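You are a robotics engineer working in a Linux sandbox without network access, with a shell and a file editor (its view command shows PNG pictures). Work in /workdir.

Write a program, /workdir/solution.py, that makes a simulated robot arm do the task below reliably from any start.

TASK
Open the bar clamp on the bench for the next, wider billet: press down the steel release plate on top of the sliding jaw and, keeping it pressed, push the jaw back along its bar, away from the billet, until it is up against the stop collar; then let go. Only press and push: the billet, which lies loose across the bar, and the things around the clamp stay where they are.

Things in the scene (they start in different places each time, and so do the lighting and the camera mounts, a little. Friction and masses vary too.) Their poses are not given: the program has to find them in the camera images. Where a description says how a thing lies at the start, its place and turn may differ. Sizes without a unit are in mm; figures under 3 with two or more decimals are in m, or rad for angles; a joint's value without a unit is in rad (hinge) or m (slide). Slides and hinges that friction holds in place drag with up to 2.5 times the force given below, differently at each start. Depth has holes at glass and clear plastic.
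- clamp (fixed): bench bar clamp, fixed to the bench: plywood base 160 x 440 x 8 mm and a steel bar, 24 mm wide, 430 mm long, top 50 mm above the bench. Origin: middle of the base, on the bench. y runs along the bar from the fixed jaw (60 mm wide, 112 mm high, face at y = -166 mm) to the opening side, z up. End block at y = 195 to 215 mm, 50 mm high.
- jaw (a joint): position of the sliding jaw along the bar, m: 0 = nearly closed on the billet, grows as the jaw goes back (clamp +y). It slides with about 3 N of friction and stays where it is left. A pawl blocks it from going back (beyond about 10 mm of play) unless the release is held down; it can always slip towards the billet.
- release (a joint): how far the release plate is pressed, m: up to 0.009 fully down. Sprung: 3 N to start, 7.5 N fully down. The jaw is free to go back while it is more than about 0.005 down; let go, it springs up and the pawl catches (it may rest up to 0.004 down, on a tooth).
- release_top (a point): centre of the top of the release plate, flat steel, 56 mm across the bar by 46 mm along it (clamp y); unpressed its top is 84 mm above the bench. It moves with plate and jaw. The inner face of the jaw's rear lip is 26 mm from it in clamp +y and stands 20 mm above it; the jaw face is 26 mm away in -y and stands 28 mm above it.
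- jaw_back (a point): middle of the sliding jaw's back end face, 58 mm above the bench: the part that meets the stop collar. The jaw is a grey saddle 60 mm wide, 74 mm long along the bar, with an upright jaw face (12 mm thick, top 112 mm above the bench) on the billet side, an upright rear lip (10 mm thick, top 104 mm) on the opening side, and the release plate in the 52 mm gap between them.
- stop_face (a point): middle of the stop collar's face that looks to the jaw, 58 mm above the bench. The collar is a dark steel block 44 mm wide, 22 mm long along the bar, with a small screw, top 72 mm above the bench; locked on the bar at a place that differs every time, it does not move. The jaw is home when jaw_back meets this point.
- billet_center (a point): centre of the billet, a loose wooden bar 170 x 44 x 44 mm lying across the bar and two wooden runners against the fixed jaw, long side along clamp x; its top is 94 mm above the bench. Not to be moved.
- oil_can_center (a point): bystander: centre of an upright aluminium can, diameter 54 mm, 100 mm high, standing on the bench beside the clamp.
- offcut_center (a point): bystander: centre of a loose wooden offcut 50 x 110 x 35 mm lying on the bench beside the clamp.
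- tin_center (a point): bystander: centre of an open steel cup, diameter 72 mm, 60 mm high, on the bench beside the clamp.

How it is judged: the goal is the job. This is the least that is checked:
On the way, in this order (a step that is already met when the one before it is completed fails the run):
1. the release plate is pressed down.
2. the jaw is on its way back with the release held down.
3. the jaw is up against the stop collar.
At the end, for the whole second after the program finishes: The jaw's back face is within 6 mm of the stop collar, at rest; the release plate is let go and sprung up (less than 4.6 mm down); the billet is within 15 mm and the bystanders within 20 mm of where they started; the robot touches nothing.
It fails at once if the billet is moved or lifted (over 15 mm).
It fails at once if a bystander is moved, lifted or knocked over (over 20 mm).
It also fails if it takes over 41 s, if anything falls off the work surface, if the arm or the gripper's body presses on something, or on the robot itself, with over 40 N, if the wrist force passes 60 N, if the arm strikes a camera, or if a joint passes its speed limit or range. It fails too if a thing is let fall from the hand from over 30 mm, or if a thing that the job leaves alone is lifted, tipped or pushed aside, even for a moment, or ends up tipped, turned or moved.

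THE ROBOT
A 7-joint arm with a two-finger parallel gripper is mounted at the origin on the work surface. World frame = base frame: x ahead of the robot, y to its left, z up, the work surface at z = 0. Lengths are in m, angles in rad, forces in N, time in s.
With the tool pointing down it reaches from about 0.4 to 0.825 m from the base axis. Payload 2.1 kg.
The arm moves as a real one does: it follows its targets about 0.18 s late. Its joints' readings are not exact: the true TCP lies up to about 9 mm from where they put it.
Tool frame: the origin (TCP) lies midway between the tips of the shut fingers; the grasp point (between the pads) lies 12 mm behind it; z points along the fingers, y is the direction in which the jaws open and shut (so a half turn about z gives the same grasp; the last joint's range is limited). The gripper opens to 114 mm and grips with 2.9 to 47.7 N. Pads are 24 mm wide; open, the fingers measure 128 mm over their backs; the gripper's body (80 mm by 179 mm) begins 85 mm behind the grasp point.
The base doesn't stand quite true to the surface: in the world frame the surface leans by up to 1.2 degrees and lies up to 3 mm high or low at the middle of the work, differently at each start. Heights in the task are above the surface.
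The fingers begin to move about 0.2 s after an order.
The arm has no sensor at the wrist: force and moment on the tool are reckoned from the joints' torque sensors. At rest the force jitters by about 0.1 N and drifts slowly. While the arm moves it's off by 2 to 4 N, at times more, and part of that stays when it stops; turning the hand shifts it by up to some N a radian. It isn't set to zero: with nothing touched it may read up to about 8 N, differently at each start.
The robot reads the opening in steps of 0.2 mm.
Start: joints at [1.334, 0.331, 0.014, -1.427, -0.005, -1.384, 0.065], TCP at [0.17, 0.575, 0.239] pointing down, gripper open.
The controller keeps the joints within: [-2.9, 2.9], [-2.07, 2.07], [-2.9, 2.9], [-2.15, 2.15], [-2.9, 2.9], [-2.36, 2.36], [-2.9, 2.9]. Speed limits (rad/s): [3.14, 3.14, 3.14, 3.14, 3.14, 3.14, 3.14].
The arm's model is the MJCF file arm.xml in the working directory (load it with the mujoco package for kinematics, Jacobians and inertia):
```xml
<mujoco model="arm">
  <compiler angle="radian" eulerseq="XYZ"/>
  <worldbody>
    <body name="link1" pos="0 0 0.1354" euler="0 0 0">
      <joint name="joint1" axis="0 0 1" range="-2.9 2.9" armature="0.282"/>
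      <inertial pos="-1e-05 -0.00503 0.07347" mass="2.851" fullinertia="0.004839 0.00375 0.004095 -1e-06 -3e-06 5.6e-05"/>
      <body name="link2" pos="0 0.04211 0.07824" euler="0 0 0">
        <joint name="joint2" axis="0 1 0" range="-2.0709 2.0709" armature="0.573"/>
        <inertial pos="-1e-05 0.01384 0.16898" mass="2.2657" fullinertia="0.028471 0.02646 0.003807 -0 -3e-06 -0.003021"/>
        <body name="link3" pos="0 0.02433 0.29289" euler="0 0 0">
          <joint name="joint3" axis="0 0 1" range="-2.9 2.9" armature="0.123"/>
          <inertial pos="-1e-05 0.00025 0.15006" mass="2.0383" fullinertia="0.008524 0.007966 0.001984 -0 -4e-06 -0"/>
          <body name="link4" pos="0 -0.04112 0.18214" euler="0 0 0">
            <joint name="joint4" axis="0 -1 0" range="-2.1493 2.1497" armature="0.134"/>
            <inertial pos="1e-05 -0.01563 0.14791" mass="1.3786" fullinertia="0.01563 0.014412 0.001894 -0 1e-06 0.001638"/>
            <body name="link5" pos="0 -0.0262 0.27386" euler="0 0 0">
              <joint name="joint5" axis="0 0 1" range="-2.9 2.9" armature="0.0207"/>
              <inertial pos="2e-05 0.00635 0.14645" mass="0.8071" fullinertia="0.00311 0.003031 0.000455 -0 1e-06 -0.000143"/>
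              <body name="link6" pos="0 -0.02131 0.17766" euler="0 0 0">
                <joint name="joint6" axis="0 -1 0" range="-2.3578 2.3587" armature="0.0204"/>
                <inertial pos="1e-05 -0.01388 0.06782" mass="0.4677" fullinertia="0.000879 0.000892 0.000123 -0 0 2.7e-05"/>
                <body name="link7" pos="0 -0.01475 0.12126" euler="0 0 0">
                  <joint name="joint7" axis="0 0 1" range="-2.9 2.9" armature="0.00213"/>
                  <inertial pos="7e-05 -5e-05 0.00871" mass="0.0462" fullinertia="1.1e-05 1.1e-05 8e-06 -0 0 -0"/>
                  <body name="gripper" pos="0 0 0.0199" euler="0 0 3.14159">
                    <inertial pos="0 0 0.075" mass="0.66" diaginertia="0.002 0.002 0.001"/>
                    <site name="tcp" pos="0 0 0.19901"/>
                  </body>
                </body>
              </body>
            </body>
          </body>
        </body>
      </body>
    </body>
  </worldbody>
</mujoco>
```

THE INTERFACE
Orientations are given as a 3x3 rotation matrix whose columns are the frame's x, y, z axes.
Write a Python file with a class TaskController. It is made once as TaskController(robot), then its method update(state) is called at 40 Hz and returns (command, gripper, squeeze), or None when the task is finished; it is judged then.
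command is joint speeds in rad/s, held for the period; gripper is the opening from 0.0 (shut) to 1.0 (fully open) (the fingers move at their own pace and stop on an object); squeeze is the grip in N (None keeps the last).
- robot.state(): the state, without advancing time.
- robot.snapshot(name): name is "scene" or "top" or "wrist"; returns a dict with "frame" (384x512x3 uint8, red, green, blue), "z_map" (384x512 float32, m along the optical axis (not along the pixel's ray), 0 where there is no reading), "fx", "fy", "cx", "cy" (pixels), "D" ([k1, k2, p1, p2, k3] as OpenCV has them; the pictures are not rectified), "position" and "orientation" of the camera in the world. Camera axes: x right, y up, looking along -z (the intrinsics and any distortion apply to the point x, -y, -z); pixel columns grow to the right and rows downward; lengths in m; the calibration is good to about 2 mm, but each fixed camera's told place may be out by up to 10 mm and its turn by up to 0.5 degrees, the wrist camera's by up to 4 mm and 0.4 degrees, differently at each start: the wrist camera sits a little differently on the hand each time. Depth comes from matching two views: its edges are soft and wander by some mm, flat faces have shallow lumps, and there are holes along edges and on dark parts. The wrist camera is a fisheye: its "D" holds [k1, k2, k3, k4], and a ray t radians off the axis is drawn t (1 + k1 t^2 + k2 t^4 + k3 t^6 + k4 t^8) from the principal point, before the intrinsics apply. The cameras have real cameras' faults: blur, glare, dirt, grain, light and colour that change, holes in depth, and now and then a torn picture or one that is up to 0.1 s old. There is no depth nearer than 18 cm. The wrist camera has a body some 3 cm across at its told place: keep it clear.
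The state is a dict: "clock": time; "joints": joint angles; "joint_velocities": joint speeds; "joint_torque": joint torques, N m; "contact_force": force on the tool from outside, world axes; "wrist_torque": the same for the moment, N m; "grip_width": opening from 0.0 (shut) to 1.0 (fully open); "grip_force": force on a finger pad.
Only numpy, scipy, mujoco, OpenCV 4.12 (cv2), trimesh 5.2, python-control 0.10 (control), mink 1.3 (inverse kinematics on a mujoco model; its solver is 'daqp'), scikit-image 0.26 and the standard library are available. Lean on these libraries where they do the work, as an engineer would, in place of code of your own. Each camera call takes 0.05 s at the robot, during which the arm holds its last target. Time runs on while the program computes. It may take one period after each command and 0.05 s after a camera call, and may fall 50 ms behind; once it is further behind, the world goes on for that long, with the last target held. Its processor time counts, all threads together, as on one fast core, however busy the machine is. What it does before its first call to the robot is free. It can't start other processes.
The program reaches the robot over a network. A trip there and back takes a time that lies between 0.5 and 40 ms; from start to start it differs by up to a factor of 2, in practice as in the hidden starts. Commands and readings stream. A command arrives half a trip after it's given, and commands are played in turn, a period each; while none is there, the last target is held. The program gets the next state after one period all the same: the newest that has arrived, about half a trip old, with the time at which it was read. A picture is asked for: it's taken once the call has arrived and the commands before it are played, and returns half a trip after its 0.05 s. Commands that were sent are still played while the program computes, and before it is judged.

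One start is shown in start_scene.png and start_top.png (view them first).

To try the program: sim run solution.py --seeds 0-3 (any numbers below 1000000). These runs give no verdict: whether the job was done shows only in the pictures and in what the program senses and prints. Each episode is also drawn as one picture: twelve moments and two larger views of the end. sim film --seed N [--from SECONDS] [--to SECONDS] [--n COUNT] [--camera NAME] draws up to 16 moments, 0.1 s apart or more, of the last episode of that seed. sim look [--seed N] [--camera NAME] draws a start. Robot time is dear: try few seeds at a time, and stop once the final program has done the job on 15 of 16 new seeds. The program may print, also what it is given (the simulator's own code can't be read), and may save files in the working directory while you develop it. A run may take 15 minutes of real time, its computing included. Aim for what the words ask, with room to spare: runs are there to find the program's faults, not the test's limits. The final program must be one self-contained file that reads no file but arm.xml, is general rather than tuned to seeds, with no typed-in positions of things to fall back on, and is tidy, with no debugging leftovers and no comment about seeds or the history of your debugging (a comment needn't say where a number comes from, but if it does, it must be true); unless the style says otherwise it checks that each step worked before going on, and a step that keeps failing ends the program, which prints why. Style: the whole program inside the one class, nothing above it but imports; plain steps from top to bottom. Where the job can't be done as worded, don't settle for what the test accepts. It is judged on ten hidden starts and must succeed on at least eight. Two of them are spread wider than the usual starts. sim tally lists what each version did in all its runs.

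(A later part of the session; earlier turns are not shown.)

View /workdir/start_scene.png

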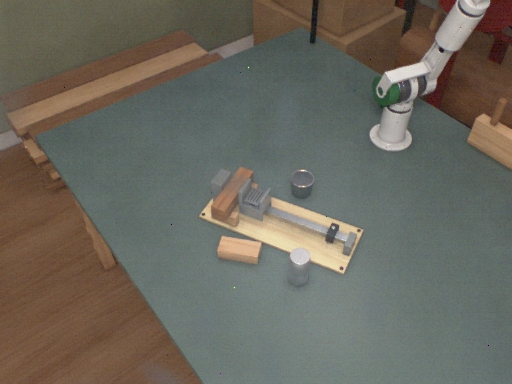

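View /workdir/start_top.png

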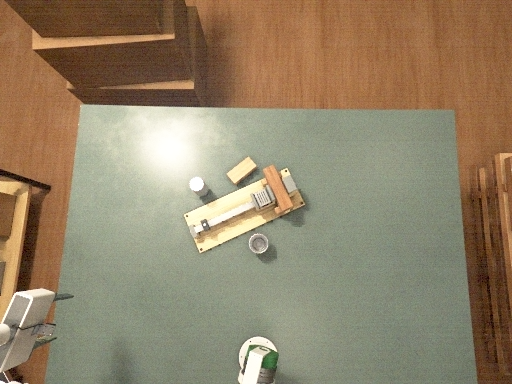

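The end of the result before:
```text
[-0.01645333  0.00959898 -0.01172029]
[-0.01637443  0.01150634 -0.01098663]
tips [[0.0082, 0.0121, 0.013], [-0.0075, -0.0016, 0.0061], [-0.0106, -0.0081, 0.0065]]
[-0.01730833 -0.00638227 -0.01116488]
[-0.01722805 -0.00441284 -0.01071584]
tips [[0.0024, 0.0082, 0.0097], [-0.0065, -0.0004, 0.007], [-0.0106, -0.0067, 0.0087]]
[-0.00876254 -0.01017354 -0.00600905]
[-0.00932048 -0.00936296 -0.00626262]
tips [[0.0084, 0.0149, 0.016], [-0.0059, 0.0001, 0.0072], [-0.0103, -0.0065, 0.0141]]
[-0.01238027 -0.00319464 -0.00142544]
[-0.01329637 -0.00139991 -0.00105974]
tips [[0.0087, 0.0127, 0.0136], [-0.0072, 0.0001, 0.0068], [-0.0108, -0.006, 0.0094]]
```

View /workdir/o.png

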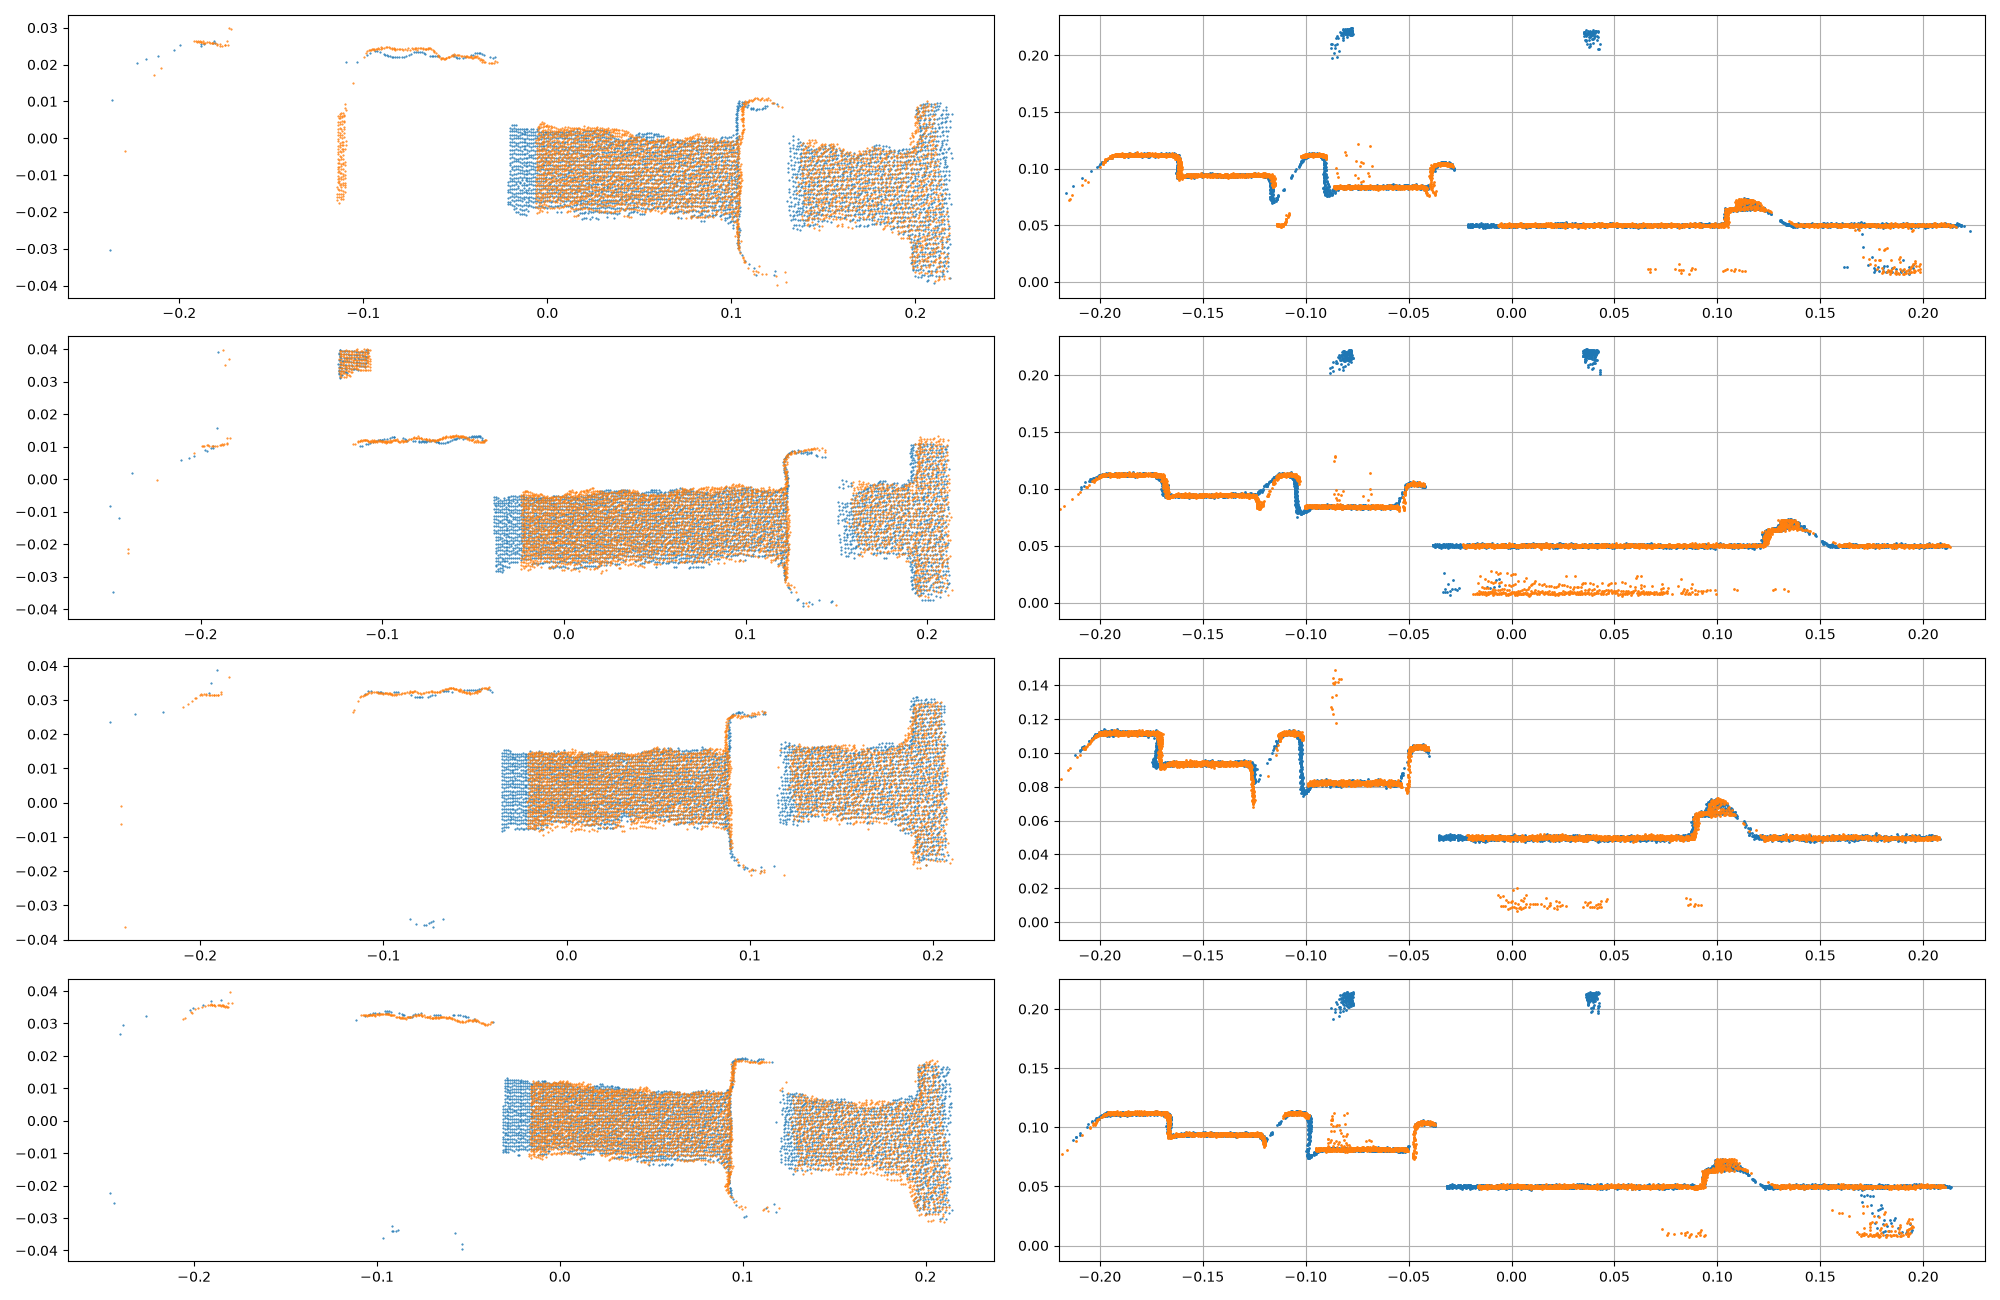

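```bash
cd /workdir; cat > solution.py <<'E'
import cv2
import mujoco
import numpy as np
from scipy.spatial.transform import Rotation
from scipy.stats import theilslopes


class TaskController:
    """Opens the bar clamp: shut fingers press the release and push the jaw to the collar.

    Each step is a generator that yields one joint-speed command per period.
    Places and forces are in the clamp's frame (x across the bar, y towards the
    collar, z up from the bench) unless they are said to be in the world's.
    """

    class Failure(Exception):
        """A step did not work."""

    DT = 0.025
    TRIES = 3

    # Heights above the bench.
    BAR_TOP = 0.050
    PLATE_TOP = 0.084
    LIP_TOP = 0.104
    JAW_TOP = 0.112
    CLEAR_HEIGHT = 0.135
    VIEW_HEIGHT = 0.200

    # Distances along the bar from the middle of the release plate.
    PRESS_SPOT = 0.005
    LIP_FACE = 0.026
    JAW_BACK = 0.036

    PRESS_FORCE = 15.0  # twice the spring's force, so the plate stays on its stop
    STOP_FORCE = 20.0  # well over the jaw's friction plus the force reading's error
    MAX_FORCE = 45.0

    def __init__(self, robot):
        self.robot = robot
        self.model = mujoco.MjModel.from_xml_path("arm.xml")
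        self.data = mujoco.MjData(self.model)
        self.state = None
        self.target = None  # joint angles commanded so far
        self.origin = self.axes = None  # the clamp's frame in the world
        self.force_zero = np.zeros(3)
        self.opening = 1.0
        self.steps = self.job()

    def update(self, state):
        self.state = state
        try:
            return next(self.steps), self.opening, 40.0
        except StopIteration:
            return None
        except self.Failure as failure:
            print(f"Giving up: {failure}")
            return None

    # ---- The job ----

    def job(self):
        self.target = np.array(self.state["joints"])
        yield from self.look("top", self.find_clamp)
        plate, collar, _ = yield from self.inspect(-0.02)
        for _ in range(self.TRIES):
            try:
                yield from self.approach(plate)
                yield from self.press()
                yield from self.push(plate, collar)
            except self.Failure as failure:
                print(f"Backing off: {failure}")
            yield from self.let_go()
            plate, collar, down = yield from self.inspect(self.tip()[1] + self.LIP_FACE)
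            gap = collar - plate - self.JAW_BACK
            result = f"jaw {gap * 1000:.1f} mm from the collar, release {down * 1000:.1f} mm down"
            if gap < 0.004 and down < 0.0046:
                print(f"Done: {result}")
                return
            print(f"Not done: {result}")
            if self.state["clock"] > 28:
                raise self.Failure("no time is left for another try")
        raise self.Failure("the jaw does not get home")

    def inspect(self, along):
        """Measure the clamp with the wrist camera from above a place along the bar."""
        self.opening = 1.0
        yield from self.swing([-0.035 * self.camera_side(), along, self.VIEW_HEIGHT])
        yield from self.wait(0.6)
        return (yield from self.look("wrist", self.measure_clamp))

    def approach(self, plate):
        """Shut the fingers, bring them just over the release and zero the force."""
        self.opening = 0.0
        yield from self.swing([0, plate + self.PRESS_SPOT, self.CLEAR_HEIGHT])
        for _ in self.periods(2.0):
            if self.state["grip_width"] < 0.03:
                break
            yield np.zeros(7)
        else:
            raise self.Failure("the fingers do not shut")
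        yield from self.zero_force()
        for speeds in self.glide([0, plate + self.PRESS_SPOT, self.PLATE_TOP + 0.008], 1.4):
            if self.force()[2] > self.PRESS_FORCE:
                raise self.Failure("the fingers met something above the release")
            yield speeds
        yield from self.zero_force()

    def press(self):
        """Lower the fingers until the release lies on its stop."""
        goal = self.tip(self.target)
        held = 0.0
        for _ in self.periods(6.0):
            force = self.guarded_force()
            held = held + self.DT if force[2] > self.PRESS_FORCE - 2 else 0.0
            if held > 0.2:
                break
            if self.tip()[2] < self.PLATE_TOP - 0.022:
                raise self.Failure("the fingers missed the release")
            goal[2] -= np.clip(0.001 * (self.PRESS_FORCE - 2 - force[2]), 0, 0.01) * self.DT
            goal[2] += self.press_correction(force)
            yield self.reach(goal)
        else:
            raise self.Failure("the press did not build up")
        if self.tip()[2] > self.PLATE_TOP + 0.004:
            raise self.Failure("the fingers stopped too high for the release to be down")

    def push(self, plate, collar):
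        """Keep the release down and move along the bar until the collar stops the jaw."""
        goal = self.tip(self.target)
        # The jaw is home between these two places, as the fingers may slip on the plate up to the lip.
        earliest = self.tip()[1] + collar - plate - self.JAW_BACK
        latest = collar - self.JAW_BACK + self.LIP_FACE
        speed = 0.0
        for _ in self.periods(12.0):
            force = self.guarded_force()
            if force[1] > self.STOP_FORCE:
                break
            if self.tip()[1] > latest:
                raise self.Failure("the collar was not felt where it was seen")
            speed = min(speed + 0.06 * self.DT, np.clip(2 * (earliest - goal[1]), 0.01, 0.045))
            goal[0] += 0.0001 * force[0] * self.DT
            goal[1] += speed * self.DT
            goal[2] += self.press_correction(force)
            yield self.reach(goal)
        if self.tip()[1] < earliest - 0.006:
            raise self.Failure("the jaw stuck short of the collar")

    def let_go(self):
        """Ease the push, but not so far as to drag the jaw off the collar, then lift clear."""
        goal = self.tip(self.target)
        for _ in self.periods(1.0):
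            if self.force()[1] < 0.6 * self.STOP_FORCE:
                break
            goal[1] -= 0.005 * self.DT
            yield self.reach(goal)
        yield from self.glide([goal[0], goal[1], self.CLEAR_HEIGHT], 1.4)

    def press_correction(self, force):
        """One period's change of height that steers the press towards PRESS_FORCE."""
        return np.clip(0.0003 * (force[2] - self.PRESS_FORCE), -0.005, 0.005) * self.DT

    # ---- Force ----

    def zero_force(self):
        yield from self.wait(0.25)
        readings = []
        for speeds in self.wait(0.15):
            yield speeds
            readings.append(self.state["contact_force"])
        self.force_zero = np.mean(readings, axis=0)

    def force(self):
        """How hard the fingers are pushed sideways, push towards the collar, and press down."""
        return (self.state["contact_force"] - self.force_zero) @ self.axes * [1, -1, 1]

    def guarded_force(self):
        force = self.force()
        if np.linalg.norm(force) > self.MAX_FORCE:
            raise self.Failure("the force on the fingers is too high")
        return force

    # ---- Vision ----

    def look(self, camera, measure):
        """Apply a measurement to a camera's points, taking a new picture if it fails."""
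        for _ in range(2 * self.TRIES):
            try:
                return measure(self.world_points(self.robot.snapshot(camera)))
            except self.Failure as failure:
                reason = f"{camera} camera: {failure}"
            yield from self.wait(0.1)
        raise self.Failure(reason)

    def world_points(self, shot):
        rows, cols = np.nonzero(shot["z_map"] > 0)
        if len(rows) < 5000:
            raise self.Failure("too little depth in the picture")
        pixels = np.column_stack([cols, rows]).astype(float)[:, None]
        matrix = np.array([[shot["fx"], 0, shot["cx"]], [0, shot["fy"], shot["cy"]], [0, 0, 1]])
        lens = cv2.fisheye if len(shot["D"]) == 4 else cv2
        x, y = lens.undistortPoints(pixels, matrix, np.asarray(shot["D"]))[:, 0].T
        points = np.column_stack([x, -y, -np.ones_like(x)]) * shot["z_map"][rows, cols, None]
        return points @ np.transpose(shot["orientation"]) + shot["position"]

    def find_clamp(self, world):
        """Set the clamp's frame roughly, by matching its shape to a height map of the bench."""
        cell, extent, radius = 0.006, 1.1, 42
        world = world[np.hypot(world[:, 0], world[:, 1]) < extent - 0.02]
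        self.origin, self.axes = np.zeros(3), np.eye(3)
        self.level_frame(world)
        points = self.to_clamp(world)
        points = points[(points[:, 2] > 0) & (points[:, 2] < self.CLEAR_HEIGHT)]
        heights = np.zeros([int(2 * extent / cell) + 1] * 2, np.float32)
        cols, rows = ((points[:, :2] + extent) / cell).astype(int).T
        np.maximum.at(heights, (rows, cols), points[:, 2])

        parts = [  # half width, from y, to y, height
            (0.080, -0.220, 0.220, 0.008),  # base
            (0.012, -0.215, 0.215, self.BAR_TOP),  # bar
            (0.030, -0.200, -0.166, self.JAW_TOP),  # fixed jaw
            (0.085, -0.166, -0.122, 0.094),  # billet
            (0.030, -0.110, -0.036, 0.090),  # sliding jaw, nearly closed
        ]
        dy, dx = np.mgrid[-radius:radius + 1, -radius:radius + 1] * cell
        matches = []
        for yaw in np.radians(np.arange(0, 360, 4)):
            x = dx * np.cos(yaw) + dy * np.sin(yaw)
            y = dy * np.cos(yaw) - dx * np.sin(yaw)
            shape = np.zeros(x.shape, np.float32)
            for half_width, start, end, height in parts:
                shape[(abs(x) < half_width) & (y > start) & (y < end)] = height
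            mask = (shape > 0).astype(np.float32)
            errors = cv2.matchTemplate(heights, shape, cv2.TM_SQDIFF, mask=mask) / mask.sum()
            error, _, corner, _ = cv2.minMaxLoc(errors)
            matches.append((error, yaw, corner))
        error, yaw, corner = min(matches)
        if error > 0.032**2:
            raise self.Failure("nothing has the clamp's shape")
        x, y = (np.array(corner) + radius + 0.5) * cell - extent
        self.move_frame([x, y, 0], [0, 0, yaw])

    def measure_clamp(self, world):
        """Refine the clamp's frame; return the y of plate and stop face, and how far the plate is down."""
        points = self.to_clamp(world)
        self.level_frame(points[(abs(points[:, 0]) > 0.11) & (np.linalg.norm(points, axis=1) < 0.4)])
        self.centre_frame(self.to_clamp(world))
        points = self.to_clamp(world)
        _, y, z = points[abs(points[:, 0]) < 0.018].T

        plate_level = (z > self.PLATE_TOP - 0.011) & (z < self.PLATE_TOP + 0.003)
        plate = self.slide_along_bar("sliding jaw", [
            (y[abs(z - self.JAW_TOP) < 0.004], -self.LIP_FACE - 0.012, -self.LIP_FACE),
            (y[plate_level], -self.LIP_FACE, self.LIP_FACE),
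            (y[abs(z - self.LIP_TOP) < 0.004], self.LIP_FACE, self.JAW_BACK),
        ])
        down = self.PLATE_TOP - np.median(z[plate_level & (abs(y - plate) < 0.02)])

        collar_level = (z > 0.060) & (z < 0.075) & (y > plate + self.JAW_BACK - 0.003)
        collar = self.slide_along_bar("stop collar", [(y[collar_level], 0, 0.022)])
        return plate, collar, down

    def level_frame(self, points):
        """Lay the frame's xy plane on the bench, which most of the points belong to."""
        points = points[::5]
        design = np.column_stack([points[:, :2], np.ones(len(points))])
        plane = np.zeros(3)
        for band in (0.04, 0.015, 0.007, 0.005):
            near = abs(points[:, 2] - design @ plane) < band
            if near.sum() < 300:
                raise self.Failure("the bench is not seen")
            plane = np.linalg.lstsq(design[near], points[near, 2], rcond=None)[0]
        self.move_frame([0, 0, plane[2]], [plane[1], -plane[0], 0])

    def centre_frame(self, points):
        """Lay the frame's y axis through the middles of slices of the bar's and jaws' tops."""
        middles = []
        for height, width in ((self.BAR_TOP, 0.024), (self.JAW_TOP, 0.060)):
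            x, y, _ = points[(abs(points[:, 2] - height) < 0.004) & (abs(points[:, 0]) < width / 2 + 0.035)].T
            for along in np.arange(-0.21, 0.21, 0.006):
                across = x[abs(y - along) < 0.003]
                if len(across) > 30:
                    left, right = np.percentile(across, [2, 98])
                    if abs(right - left - width) < 0.007:
                        middles.append(((left + right) / 2, along))
        if len(middles) < 12:
            raise self.Failure("the bar is not seen")
        slope, offset, _, _ = theilslopes(*np.transpose(middles), method="joint")
        self.move_frame([offset, 0, 0], [0, 0, -np.arctan(slope)])

    def slide_along_bar(self, name, faces):
        """The y at which a part's top faces, each (its points' y, from, to), cover their points best."""
        places = np.arange(-0.15, 0.22, 0.0005)
        counts = np.array([np.diff(np.searchsorted(np.sort(y), [places + start, places + end]), axis=0)[0]
                           for y, start, end in faces], float)
        score = counts.prod(axis=0)
        if counts[:, score.argmax()].min() < 60:
            raise self.Failure(f"the {name} is not seen")
        return np.median(places[score > 0.95 * score.max()])

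    def move_frame(self, shift, turn):
        self.origin = self.origin + self.axes @ shift
        self.axes = self.axes @ Rotation.from_rotvec(turn).as_matrix()

    def to_clamp(self, world):
        return (world - self.origin) @ self.axes

    # ---- Motion ----

    def camera_side(self):
        """The sign of clamp x on the side away from the robot, where the wrist camera rides."""
        return 1 if self.axes[:, 0] @ self.origin > 0 else -1

    def tool_pose(self, joints):
        """The TCP's position and orientation in the world."""
        self.data.qpos[:] = joints
        mujoco.mj_kinematics(self.model, self.data)
        mujoco.mj_comPos(self.model, self.data)
        return self.data.site_xpos[0].copy(), self.data.site_xmat[0].reshape(3, 3).copy()

    def tip(self, joints=None):
        """Where the given joint angles, or else the measured ones, put the fingertips."""
        return self.to_clamp(self.tool_pose(self.state["joints"] if joints is None else joints)[0])

    def solve(self, place, joints):
        """Joint angles near the given ones, with the fingers pointing down and opening along the bar."""
        position = self.origin + self.axes @ place
        hand = self.axes * [self.camera_side(), -self.camera_side(), -1]
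        jacobian = np.zeros((6, 7))
        for _ in range(200):
            at, turned = self.tool_pose(joints)
            error = np.append(position - at, Rotation.from_matrix(hand @ turned.T).as_rotvec())
            if np.linalg.norm(error) < 1e-5:
                return joints
            mujoco.mj_jacSite(self.model, self.data, jacobian[:3], jacobian[3:], 0)
            step = jacobian.T @ np.linalg.solve(jacobian @ jacobian.T + 1e-4 * np.eye(6), error)
            step *= min(1, 0.2 / abs(step).max())
            joints = np.clip(joints + step, *(0.98 * self.model.jnt_range.T))
        raise self.Failure("the clamp is out of reach")

    def swing(self, place):
        """Move through free space, on a straight line in joint angles."""
        start, guess = self.target, self.target.copy()
        here, there = self.tool_pose(start)[0], self.origin + self.axes @ place
        guess[0] += np.arctan2(there[1], there[0]) - np.arctan2(here[1], here[0])
        end = self.solve(place, guess)
        for share in self.ramp(0.7 + abs(end - start).max()):
            yield self.command(start + share * (end - start))

    def glide(self, place, seconds):
        """Move the fingertips on a straight line."""
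        start = self.tip(self.target)
        for share in self.ramp(seconds):
            yield self.reach(start + share * (place - start))

    def reach(self, place):
        return self.command(self.solve(place, self.target))

    def command(self, joints):
        speeds = np.clip((joints - self.target) / self.DT, -2, 2)
        self.target = self.target + speeds * self.DT
        return speeds

    def wait(self, seconds):
        for _ in self.periods(seconds):
            yield np.zeros(7)

    def ramp(self, seconds):
        """A minimum-jerk rise to 1, one value per period."""
        s = np.linspace(0, 1, round(seconds / self.DT) + 1)[1:]
        return s**3 * (10 - 15 * s + 6 * s**2)

    def periods(self, seconds):
        return range(round(seconds / self.DT))
E
cat > tail.txt <<'E'


import pickle
_B=TaskController
class _R:
    def __init__(s,r): s.r=r; s.shots=[]
    def snapshot(s,n):
        x=s.r.snapshot(n); s.shots.append((n,x)); return x
class TaskController(_B):
    def __init__(s,r):
        super().__init__(_R(r)); s.log=[]
    def measure_clamp(s,w):
        try: r=super().measure_clamp(w)
        except s.Failure as f:
            print('meas fail',f); raise
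        print('meas',np.round(r,4),s.origin.round(3),s.axes[:,1].round(3)); return r
    def update(s,st):
        o=super().update(st)
        g=s.steps.gi_yieldfrom
        if o is not None and s.axes is not None:
            s.log.append((g.__name__,st['clock'],*s.tip(),*s.tip(s.target),*s.force(),st['grip_width']))
        if o is None:
            n=f"data/r_{s.robot.shots[0][1]['position'][0]:.5f}.pkl";print(n)
            pickle.dump((s.log,s.robot.shots),open(n,'wb'))
        return o
E
cat > pl.py <<'E'
import pickle,glob,os,sys,numpy as np
import matplotlib; matplotlib.use('Agg'); import matplotlib.pyplot as plt
fs=sorted(glob.glob('data/r_*'),key=os.path.getmtime)[-int(sys.argv[1]):]
fig,ax=plt.subplots(len(fs),3,figsize=(20,4*len(fs)),squeeze=False)
for a,f in zip(ax,fs):
    log,_=pickle.load(open(f,'rb'));log=[l for l in log if l[0] not in('inspect','look')];L=np.array([l[1:] for l in log]);t=L[:,0]
    a[0].plot(t,L[:,7:10]);a[0].set_title(f);a[1].plot(t,L[:,[3,6]]*1e3);a[1].plot(t,L[:,[1,4]]*1e3+90);a[1].set_ylim(60,100);a[2].plot(t,L[:,[2,5]]*1e3)
    for x in a:
        x.grid()
        for i in range(1,len(log)):
            if log[i][0]!=log[i-1][0]:x.axvline(t[i],c='k')
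plt.tight_layout();plt.savefig('o.png')
E
cat solution.py tail.txt > dev.py
python - <<'E'
import pickle,glob,time,numpy as np
from solution import *
c=TaskController(None)
for f in sorted(glob.glob('data/w_*')):
    d=pickle.load(open(f,'rb'));c.find_clamp(c.world_points(d['top']))
    for s,_ in d['w']: print(np.round(c.measure_clamp(c.world_points(s)),4),c.origin.round(4),c.axes[:,1].round(4))
E
```

```bash
cd /workdir; sim run dev.py --seeds 0-2 && python pl.py 3
```

View /workdir/o.png

```text
[-0.0625  0.1035  0.0002] [ 0.5505 -0.1105 -0.0078] [0.248  0.9687 0.0148]
[-0.0627  0.103   0.0003] [ 0.5509 -0.1106 -0.0071] [0.2439 0.9696 0.0166]
[-0.063   0.1033  0.0004] [ 0.5509 -0.1106 -0.007 ] [0.2456 0.9692 0.0167]
[-0.0787  0.121  -0.0004] [ 0.4243 -0.1243 -0.0103] [0.4221 0.9065 0.0101]
[-0.0777  0.1215 -0.0004] [ 0.4242 -0.1242 -0.0099] [0.4263 0.9045 0.0123]
[-0.078   0.1208 -0.0004] [ 0.4245 -0.1244 -0.0099] [0.4224 0.9063 0.0123]
[-0.077   0.087   0.0019] [ 0.466   0.1432 -0.0051] [0.5394 0.8421 0.0038]
[-0.0765  0.086   0.002 ] [ 0.4658  0.1433 -0.0052] [0.5373 0.8434 0.0049]
[-0.0765  0.0863  0.0018] [ 0.4659  0.1433 -0.0053] [0.5371 0.8435 0.0047]
[-0.073   0.092   0.0026] [ 0.5232  0.0068 -0.0056] [ 0.4398  0.898  -0.0122]
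[-0.073   0.092   0.0026] [ 0.523   0.0069 -0.0053] [ 0.441   0.8975 -0.0104]
[-0.0727  0.0918  0.0026] [ 0.5228  0.007  -0.0052] [ 0.4393  0.8983 -0.0103]
```

```text
seed 0: ran (22.42 s, 0.57 s of it while the program computed)
  peaks (forces smoothed over 0.04 s; joint_speed as a share of its limit): {'wrist_N': 29.38, 'joint_speed': 0.38}
  printed:
    meas [-0.0755  0.1355  0.0021] [ 0.596 -0.013 -0.002] [0.628 0.778 0.007]
    meas [0.101  0.1375 0.001 ] [ 0.597 -0.015 -0.002] [0.628 0.778 0.005]
    Done: jaw 0.5 mm from the collar, release 1.0 mm down
    data/r_0.33689.pkl
seed 1: ran (23.69 s, 0.51 s of it while the program computed)
  peaks (forces smoothed over 0.04 s; joint_speed as a share of its limit): {'wrist_N': 22.89, 'joint_speed': 0.36}
  printed:
    meas [-0.0782  0.086  -0.0001] [ 0.652  0.144 -0.009] [-0.29   0.957  0.009]
    meas [ 0.0498  0.0858 -0.0001] [ 0.653  0.145 -0.01 ] [-0.29   0.957  0.007]
    Done: jaw 0.0 mm from the collar, release -0.1 mm down
    data/r_0.33418.pkl
seed 2: ran (23.42 s, 0.55 s of it while the program computed)
  peaks (forces smoothed over 0.04 s; joint_speed as a share of its limit): {'wrist_N': 27.61, 'joint_speed': 0.42}
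  printed:
    meas [-0.0787  0.121  -0.0005] [ 0.424 -0.124 -0.01 ] [0.423 0.906 0.01 ]
    meas [0.084  0.1203 0.0011] [ 0.425 -0.124 -0.009] [0.424 0.905 0.006]
    Done: jaw 0.3 mm from the collar, release 1.1 mm down
    data/r_0.32465.pkl
seed 0 drawn, picture: /workdir/pics/film_11_0.png
seed 1 drawn, picture: /workdir/pics/film_11_1.png
seed 2 drawn, picture: /workdir/pics/film_11_2.png
3 run
```

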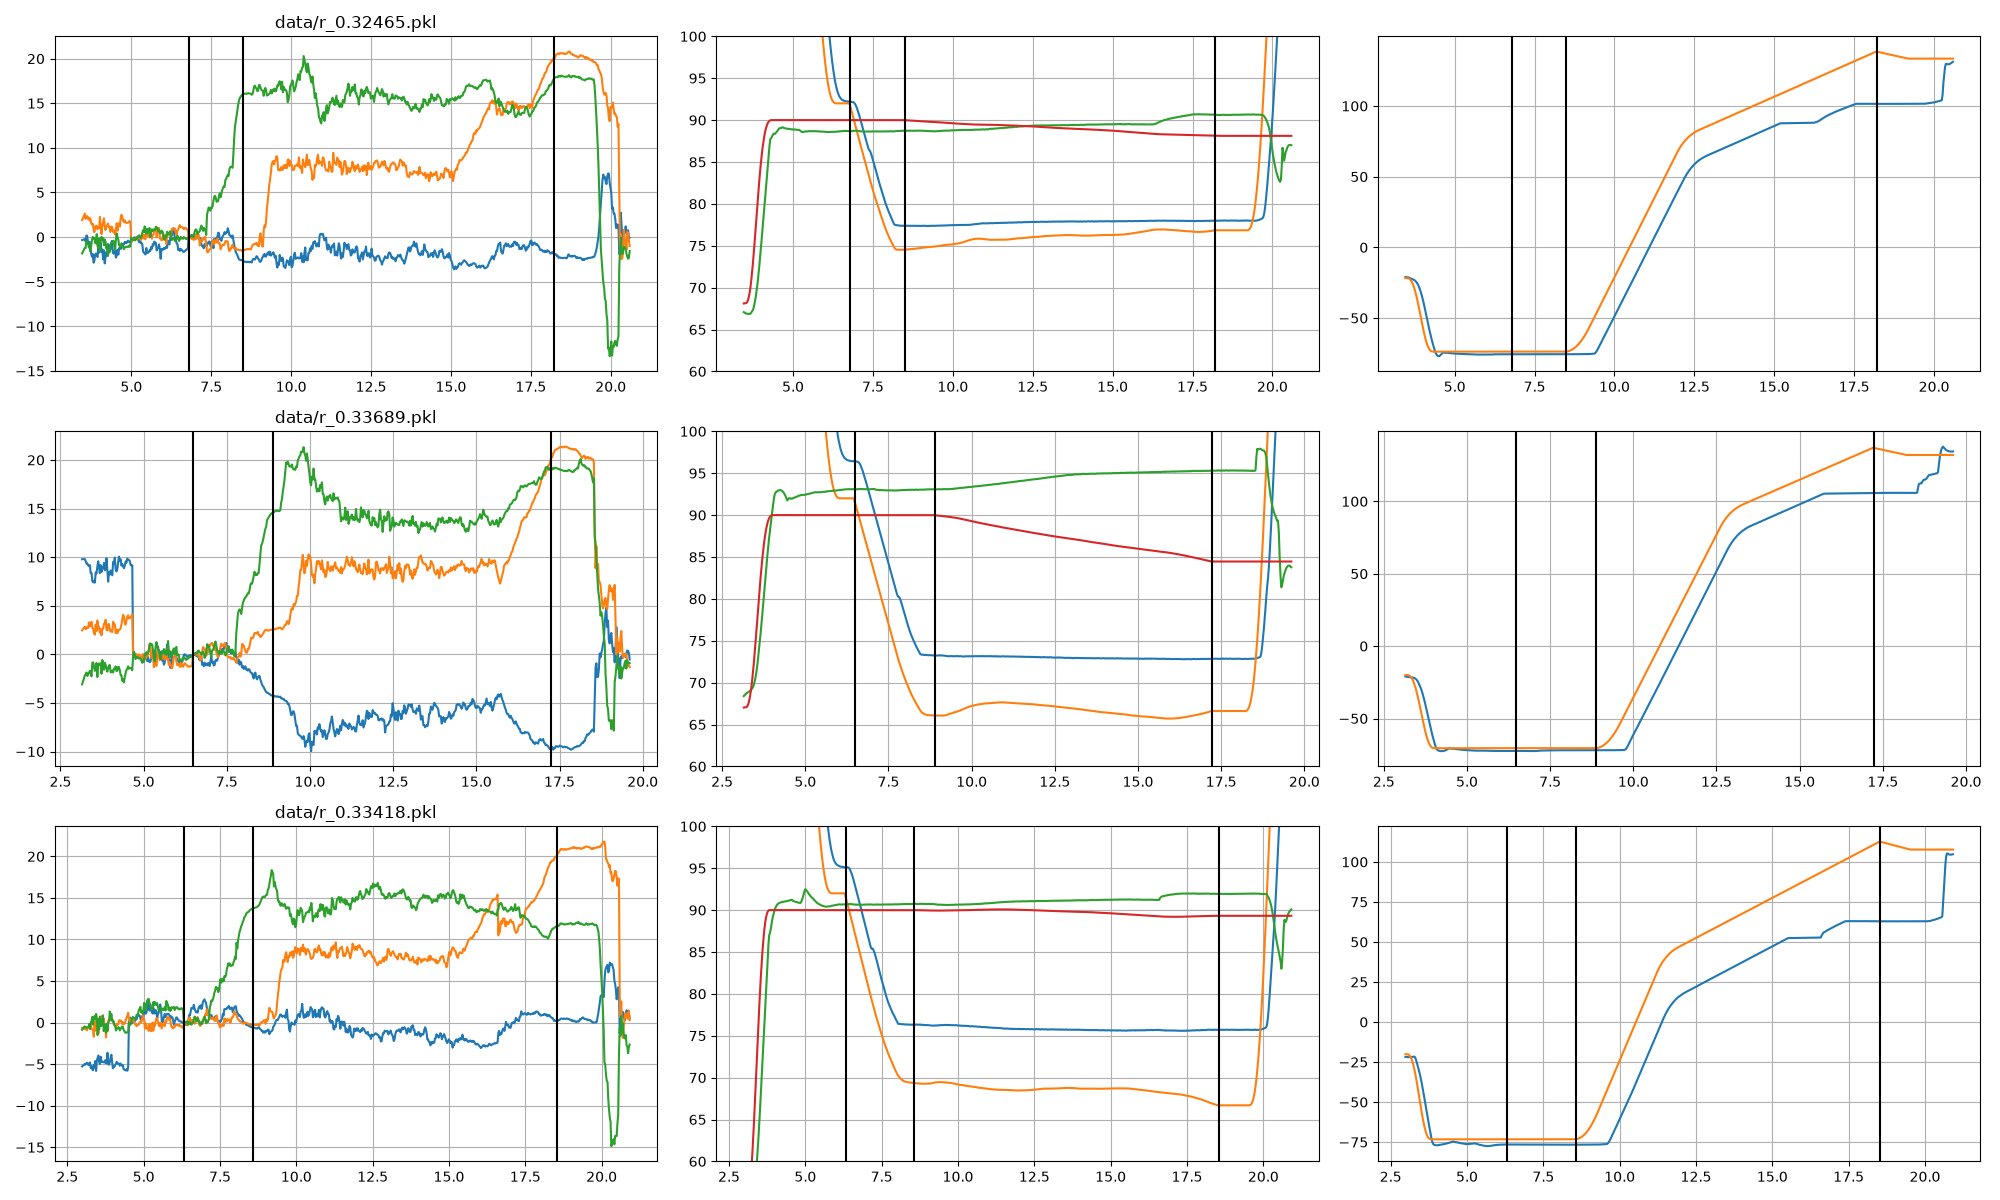

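```bash
cd /workdir; python - <<'E'
s=open('solution.py').read()
a=s.index('    def push(');b=s.index('    def press_correction')
s=s[:a]+'''    def push(self, plate, collar):
        """Keep the release down and move along the bar until the collar stops the jaw."""
        goal = self.tip(self.target)
        # The jaw is home between these two places, as the fingers may slip on the plate up to the lip.
        earliest = self.tip()[1] + collar - plate - self.JAW_BACK - 0.005
        latest = collar - self.JAW_BACK + self.LIP_FACE + 0.005
        speed = 0.0
        for _ in self.periods(13.0):
            force, along = self.guarded_force(), self.tip()[1]
            if along > earliest and force[1] > self.STOP_FORCE:
                return
            if force[1] > self.JAM_FORCE:
                raise self.Failure("the jaw stuck short of the collar")
            if along > latest:
                raise self.Failure("the collar was not felt where it was seen")
            speed = min(speed + 0.06 * self.DT, np.clip(1.5 * (earliest - along), 0.012, 0.045))
            goal[0] += 0.0002 * force[0] * self.DT
            goal[1] += speed * self.DT
            goal[2] += self.press_correction(force)
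            yield self.reach(goal)
        raise self.Failure("the push took too long")

    def let_go(self):
        """Relax the arm, which flexes as it pushes, by taking its target back to the fingers; then lift."""
        goal = self.tip(self.target)
        start, end = goal[:2].copy(), (self.tip() + self.free_lead)[:2]
        # A light push is left on, so that the jaw is not dragged off the collar.
        end[1] = min(end[1] + 0.002, start[1])
        for share in self.ramp(1.2):
            goal[:2] = start + share * (end - start)
            goal[2] += max(0.0, self.press_correction(self.force()))
            yield self.reach(goal)
        yield from self.glide([*end, self.CLEAR_HEIGHT], 1.4)

'''+s[b:]
s=s.replace('''    STOP_FORCE = 20.0  # well over the jaw's friction plus the force reading's error
''','''    STOP_FORCE = 16.0  # more than the jaw's friction plus the force reading's error
    JAM_FORCE = 26.0
''')
s=s.replace('''        self.force_zero = np.zeros(3)
        self.opening''','''        self.side = 1  # sign of clamp x away from the robot, where the wrist camera rides
        self.free_lead = np.zeros(3)  # commanded minus measured fingertips with nothing touched
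        self.force_zero = np.zeros(3)
        self.opening''')
s=s.replace('''            yield speeds
        yield from self.zero_force()
''','''            yield speeds
        yield from self.zero_force()
        self.free_lead = self.tip(self.target) - self.tip()
''')
a=s.index('    def camera_side');b=s.index('    def tool_pose')
s=s[:a]+s[b:]
s=s.replace('self.camera_side()','self.side')
s=s.replace('''[0, 0, yaw])
''','''[0, 0, yaw])
        self.side = 1 if self.axes[:, 0] @ self.origin > 0 else -1
''')
s=s.replace("self.tip()[2] > self.PLATE_TOP + 0.004","self.tip()[2] > self.PLATE_TOP")
open('solution.py','w').write(s)
E
cat solution.py tail.txt > dev.py
python - <<'E'
import numpy as np
from solution import *
c=TaskController(None);bad=[];lo=1;n=0;vm=0
for x in (.38,.42,.55,.7,.75):
  for y in (-.25,0,.25):
    for yaw in range(-180,180,30):
        c.origin=np.array([x,y,0]);c.axes=Rotation.from_euler('z',yaw,degrees=True).as_matrix();c.side=1 if c.axes[:,0]@c.origin>0 else -1
        c.target=np.array([1.334, 0.331, 0.014, -1.427, -0.005, -1.384, 0.065]);n+=1;k=0
        try:
            for v in c.swing([-.035*c.side,-.02,.2]): lo=min(lo,c.tip(c.target)[2]);vm=max(vm,abs(v).max())
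            k=1;list(c.swing([0,-.07,.135]));k=2;list(c.glide([0,-.07,.07],1));list(c.glide([0,.13,.07],2));k=3;list(c.swing([-.035*c.side,.13,.2]))
        except c.Failure: bad.append((x,y,yaw,k))
print(n,lo,vm,bad)
E
sim run dev.py --seeds 3-6 && python pl.py 4
```

View /workdir/o.png

```text
180 0.19999382234332252 1.3886129653616086 [(0.38, -0.25, -150, 2), (0.38, -0.25, -120, 2), (0.38, -0.25, -90, 2), (0.38, -0.25, 0, 2), (0.38, -0.25, 30, 2), (0.38, -0.25, 60, 2), (0.38, -0.25, 90, 2), (0.38, 0, -180, 2), (0.38, 0, -150, 1), (0.38, 0, -120, 1), (0.38, 0, -90, 1), (0.38, 0, -60, 1), (0.38, 0, -30, 1), (0.38, 0, 0, 2), (0.38, 0, 30, 2), (0.38, 0, 60, 2), (0.38, 0, 90, 2), (0.38, 0, 120, 2), (0.38, 0, 150, 2), (0.38, 0.25, -180, 2), (0.38, 0.25, -90, 2), (0.38, 0.25, -60, 2), (0.38, 0.25, -30, 2), (0.38, 0.25, 60, 2), (0.38, 0.25, 90, 2), (0.38, 0.25, 120, 2), (0.38, 0.25, 150, 2), (0.42, -0.25, 30, 2), (0.42, -0.25, 60, 2), (0.42, -0.25, 90, 2), (0.42, 0, -150, 2), (0.42, 0, -120, 1), (0.42, 0, -90, 1), (0.42, 0, -60, 1), (0.42, 0, -30, 2), (0.42, 0, 30, 2), (0.42, 0, 60, 2), (0.42, 0, 90, 2), (0.42, 0, 120, 2), (0.42, 0, 150, 2), (0.42, 0.25, -60, 2), (0.42, 0.25, 90, 2), (0.42, 0.25, 120, 2), (0.42, 0.25, 150, 2), (0.55, 0, 90, 2), (0.75, -0.25, -120, 2), (0.75, -0.25, -90, 2), (0.75, 0, -90, 3), (0.75, 0.25, -90, 2), (0.75, 0.25, -60, 2)]
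seed 3: ran (20.01 s, 0.57 s of it while the program computed)
  peaks (forces smoothed over 0.04 s; joint_speed as a share of its limit): {'wrist_N': 24.52, 'joint_speed': 0.41}
  printed:
    meas [-0.063   0.1033  0.0002] [ 0.55  -0.11  -0.008] [0.245 0.969 0.015]
    meas [ 0.0673  0.1055 -0.0002] [ 0.551 -0.111 -0.008] [0.248 0.969 0.012]
    Done: jaw 2.3 mm from the collar, release -0.2 mm down
    data/r_0.31727.pkl
seed 4: ran (19.65 s, 0.59 s of it while the program computed)
  peaks (forces smoothed over 0.04 s; joint_speed as a share of its limit): {'wrist_N': 26.92, 'joint_speed': 0.38}
  printed:
    meas [-0.0732  0.0923  0.0026] [ 0.523  0.007 -0.006] [ 0.441  0.897 -0.013]
    meas [0.057  0.0958 0.0023] [ 0.524  0.006 -0.005] [ 0.442  0.897 -0.014]
    Done: jaw 2.8 mm from the collar, release 2.3 mm down
    data/r_0.33023.pkl
seed 5: ran (18.62 s, 0.58 s of it while the program computed)
  peaks (forces smoothed over 0.04 s; joint_speed as a share of its limit): {'wrist_N': 28.08, 'joint_speed': 0.33}
  printed:
    meas [-0.077   0.0873  0.0019] [ 0.466  0.143 -0.005] [0.539 0.842 0.003]
    meas [0.0518 0.0903 0.0022] [ 0.466  0.143 -0.005] [0.539 0.842 0.003]
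    Done: jaw 2.5 mm from the collar, release 2.2 mm down
    data/r_0.32649.pkl
seed 6: ran (20.12 s, 0.57 s of it while the program computed)
  peaks (forces smoothed over 0.04 s; joint_speed as a share of its limit): {'wrist_N': 23.46, 'joint_speed': 0.39}
  printed:
    meas [-0.0692  0.1163  0.0011] [ 0.533 -0.022 -0.001] [ 0.277  0.961 -0.   ]
    meas [0.0805 0.1188 0.0007] [ 0.534 -0.023 -0.001] [ 0.277  0.961 -0.003]
    Done: jaw 2.3 mm from the collar, release 0.7 mm down
    data/r_0.36874.pkl
seed 3 drawn, picture: /workdir/pics/film_15_3.png
seed 4 drawn, picture: /workdir/pics/film_15_4.png
seed 5 drawn, picture: /workdir/pics/film_15_5.png
seed 6 drawn, picture: /workdir/pics/film_15_6.png
4 run
```

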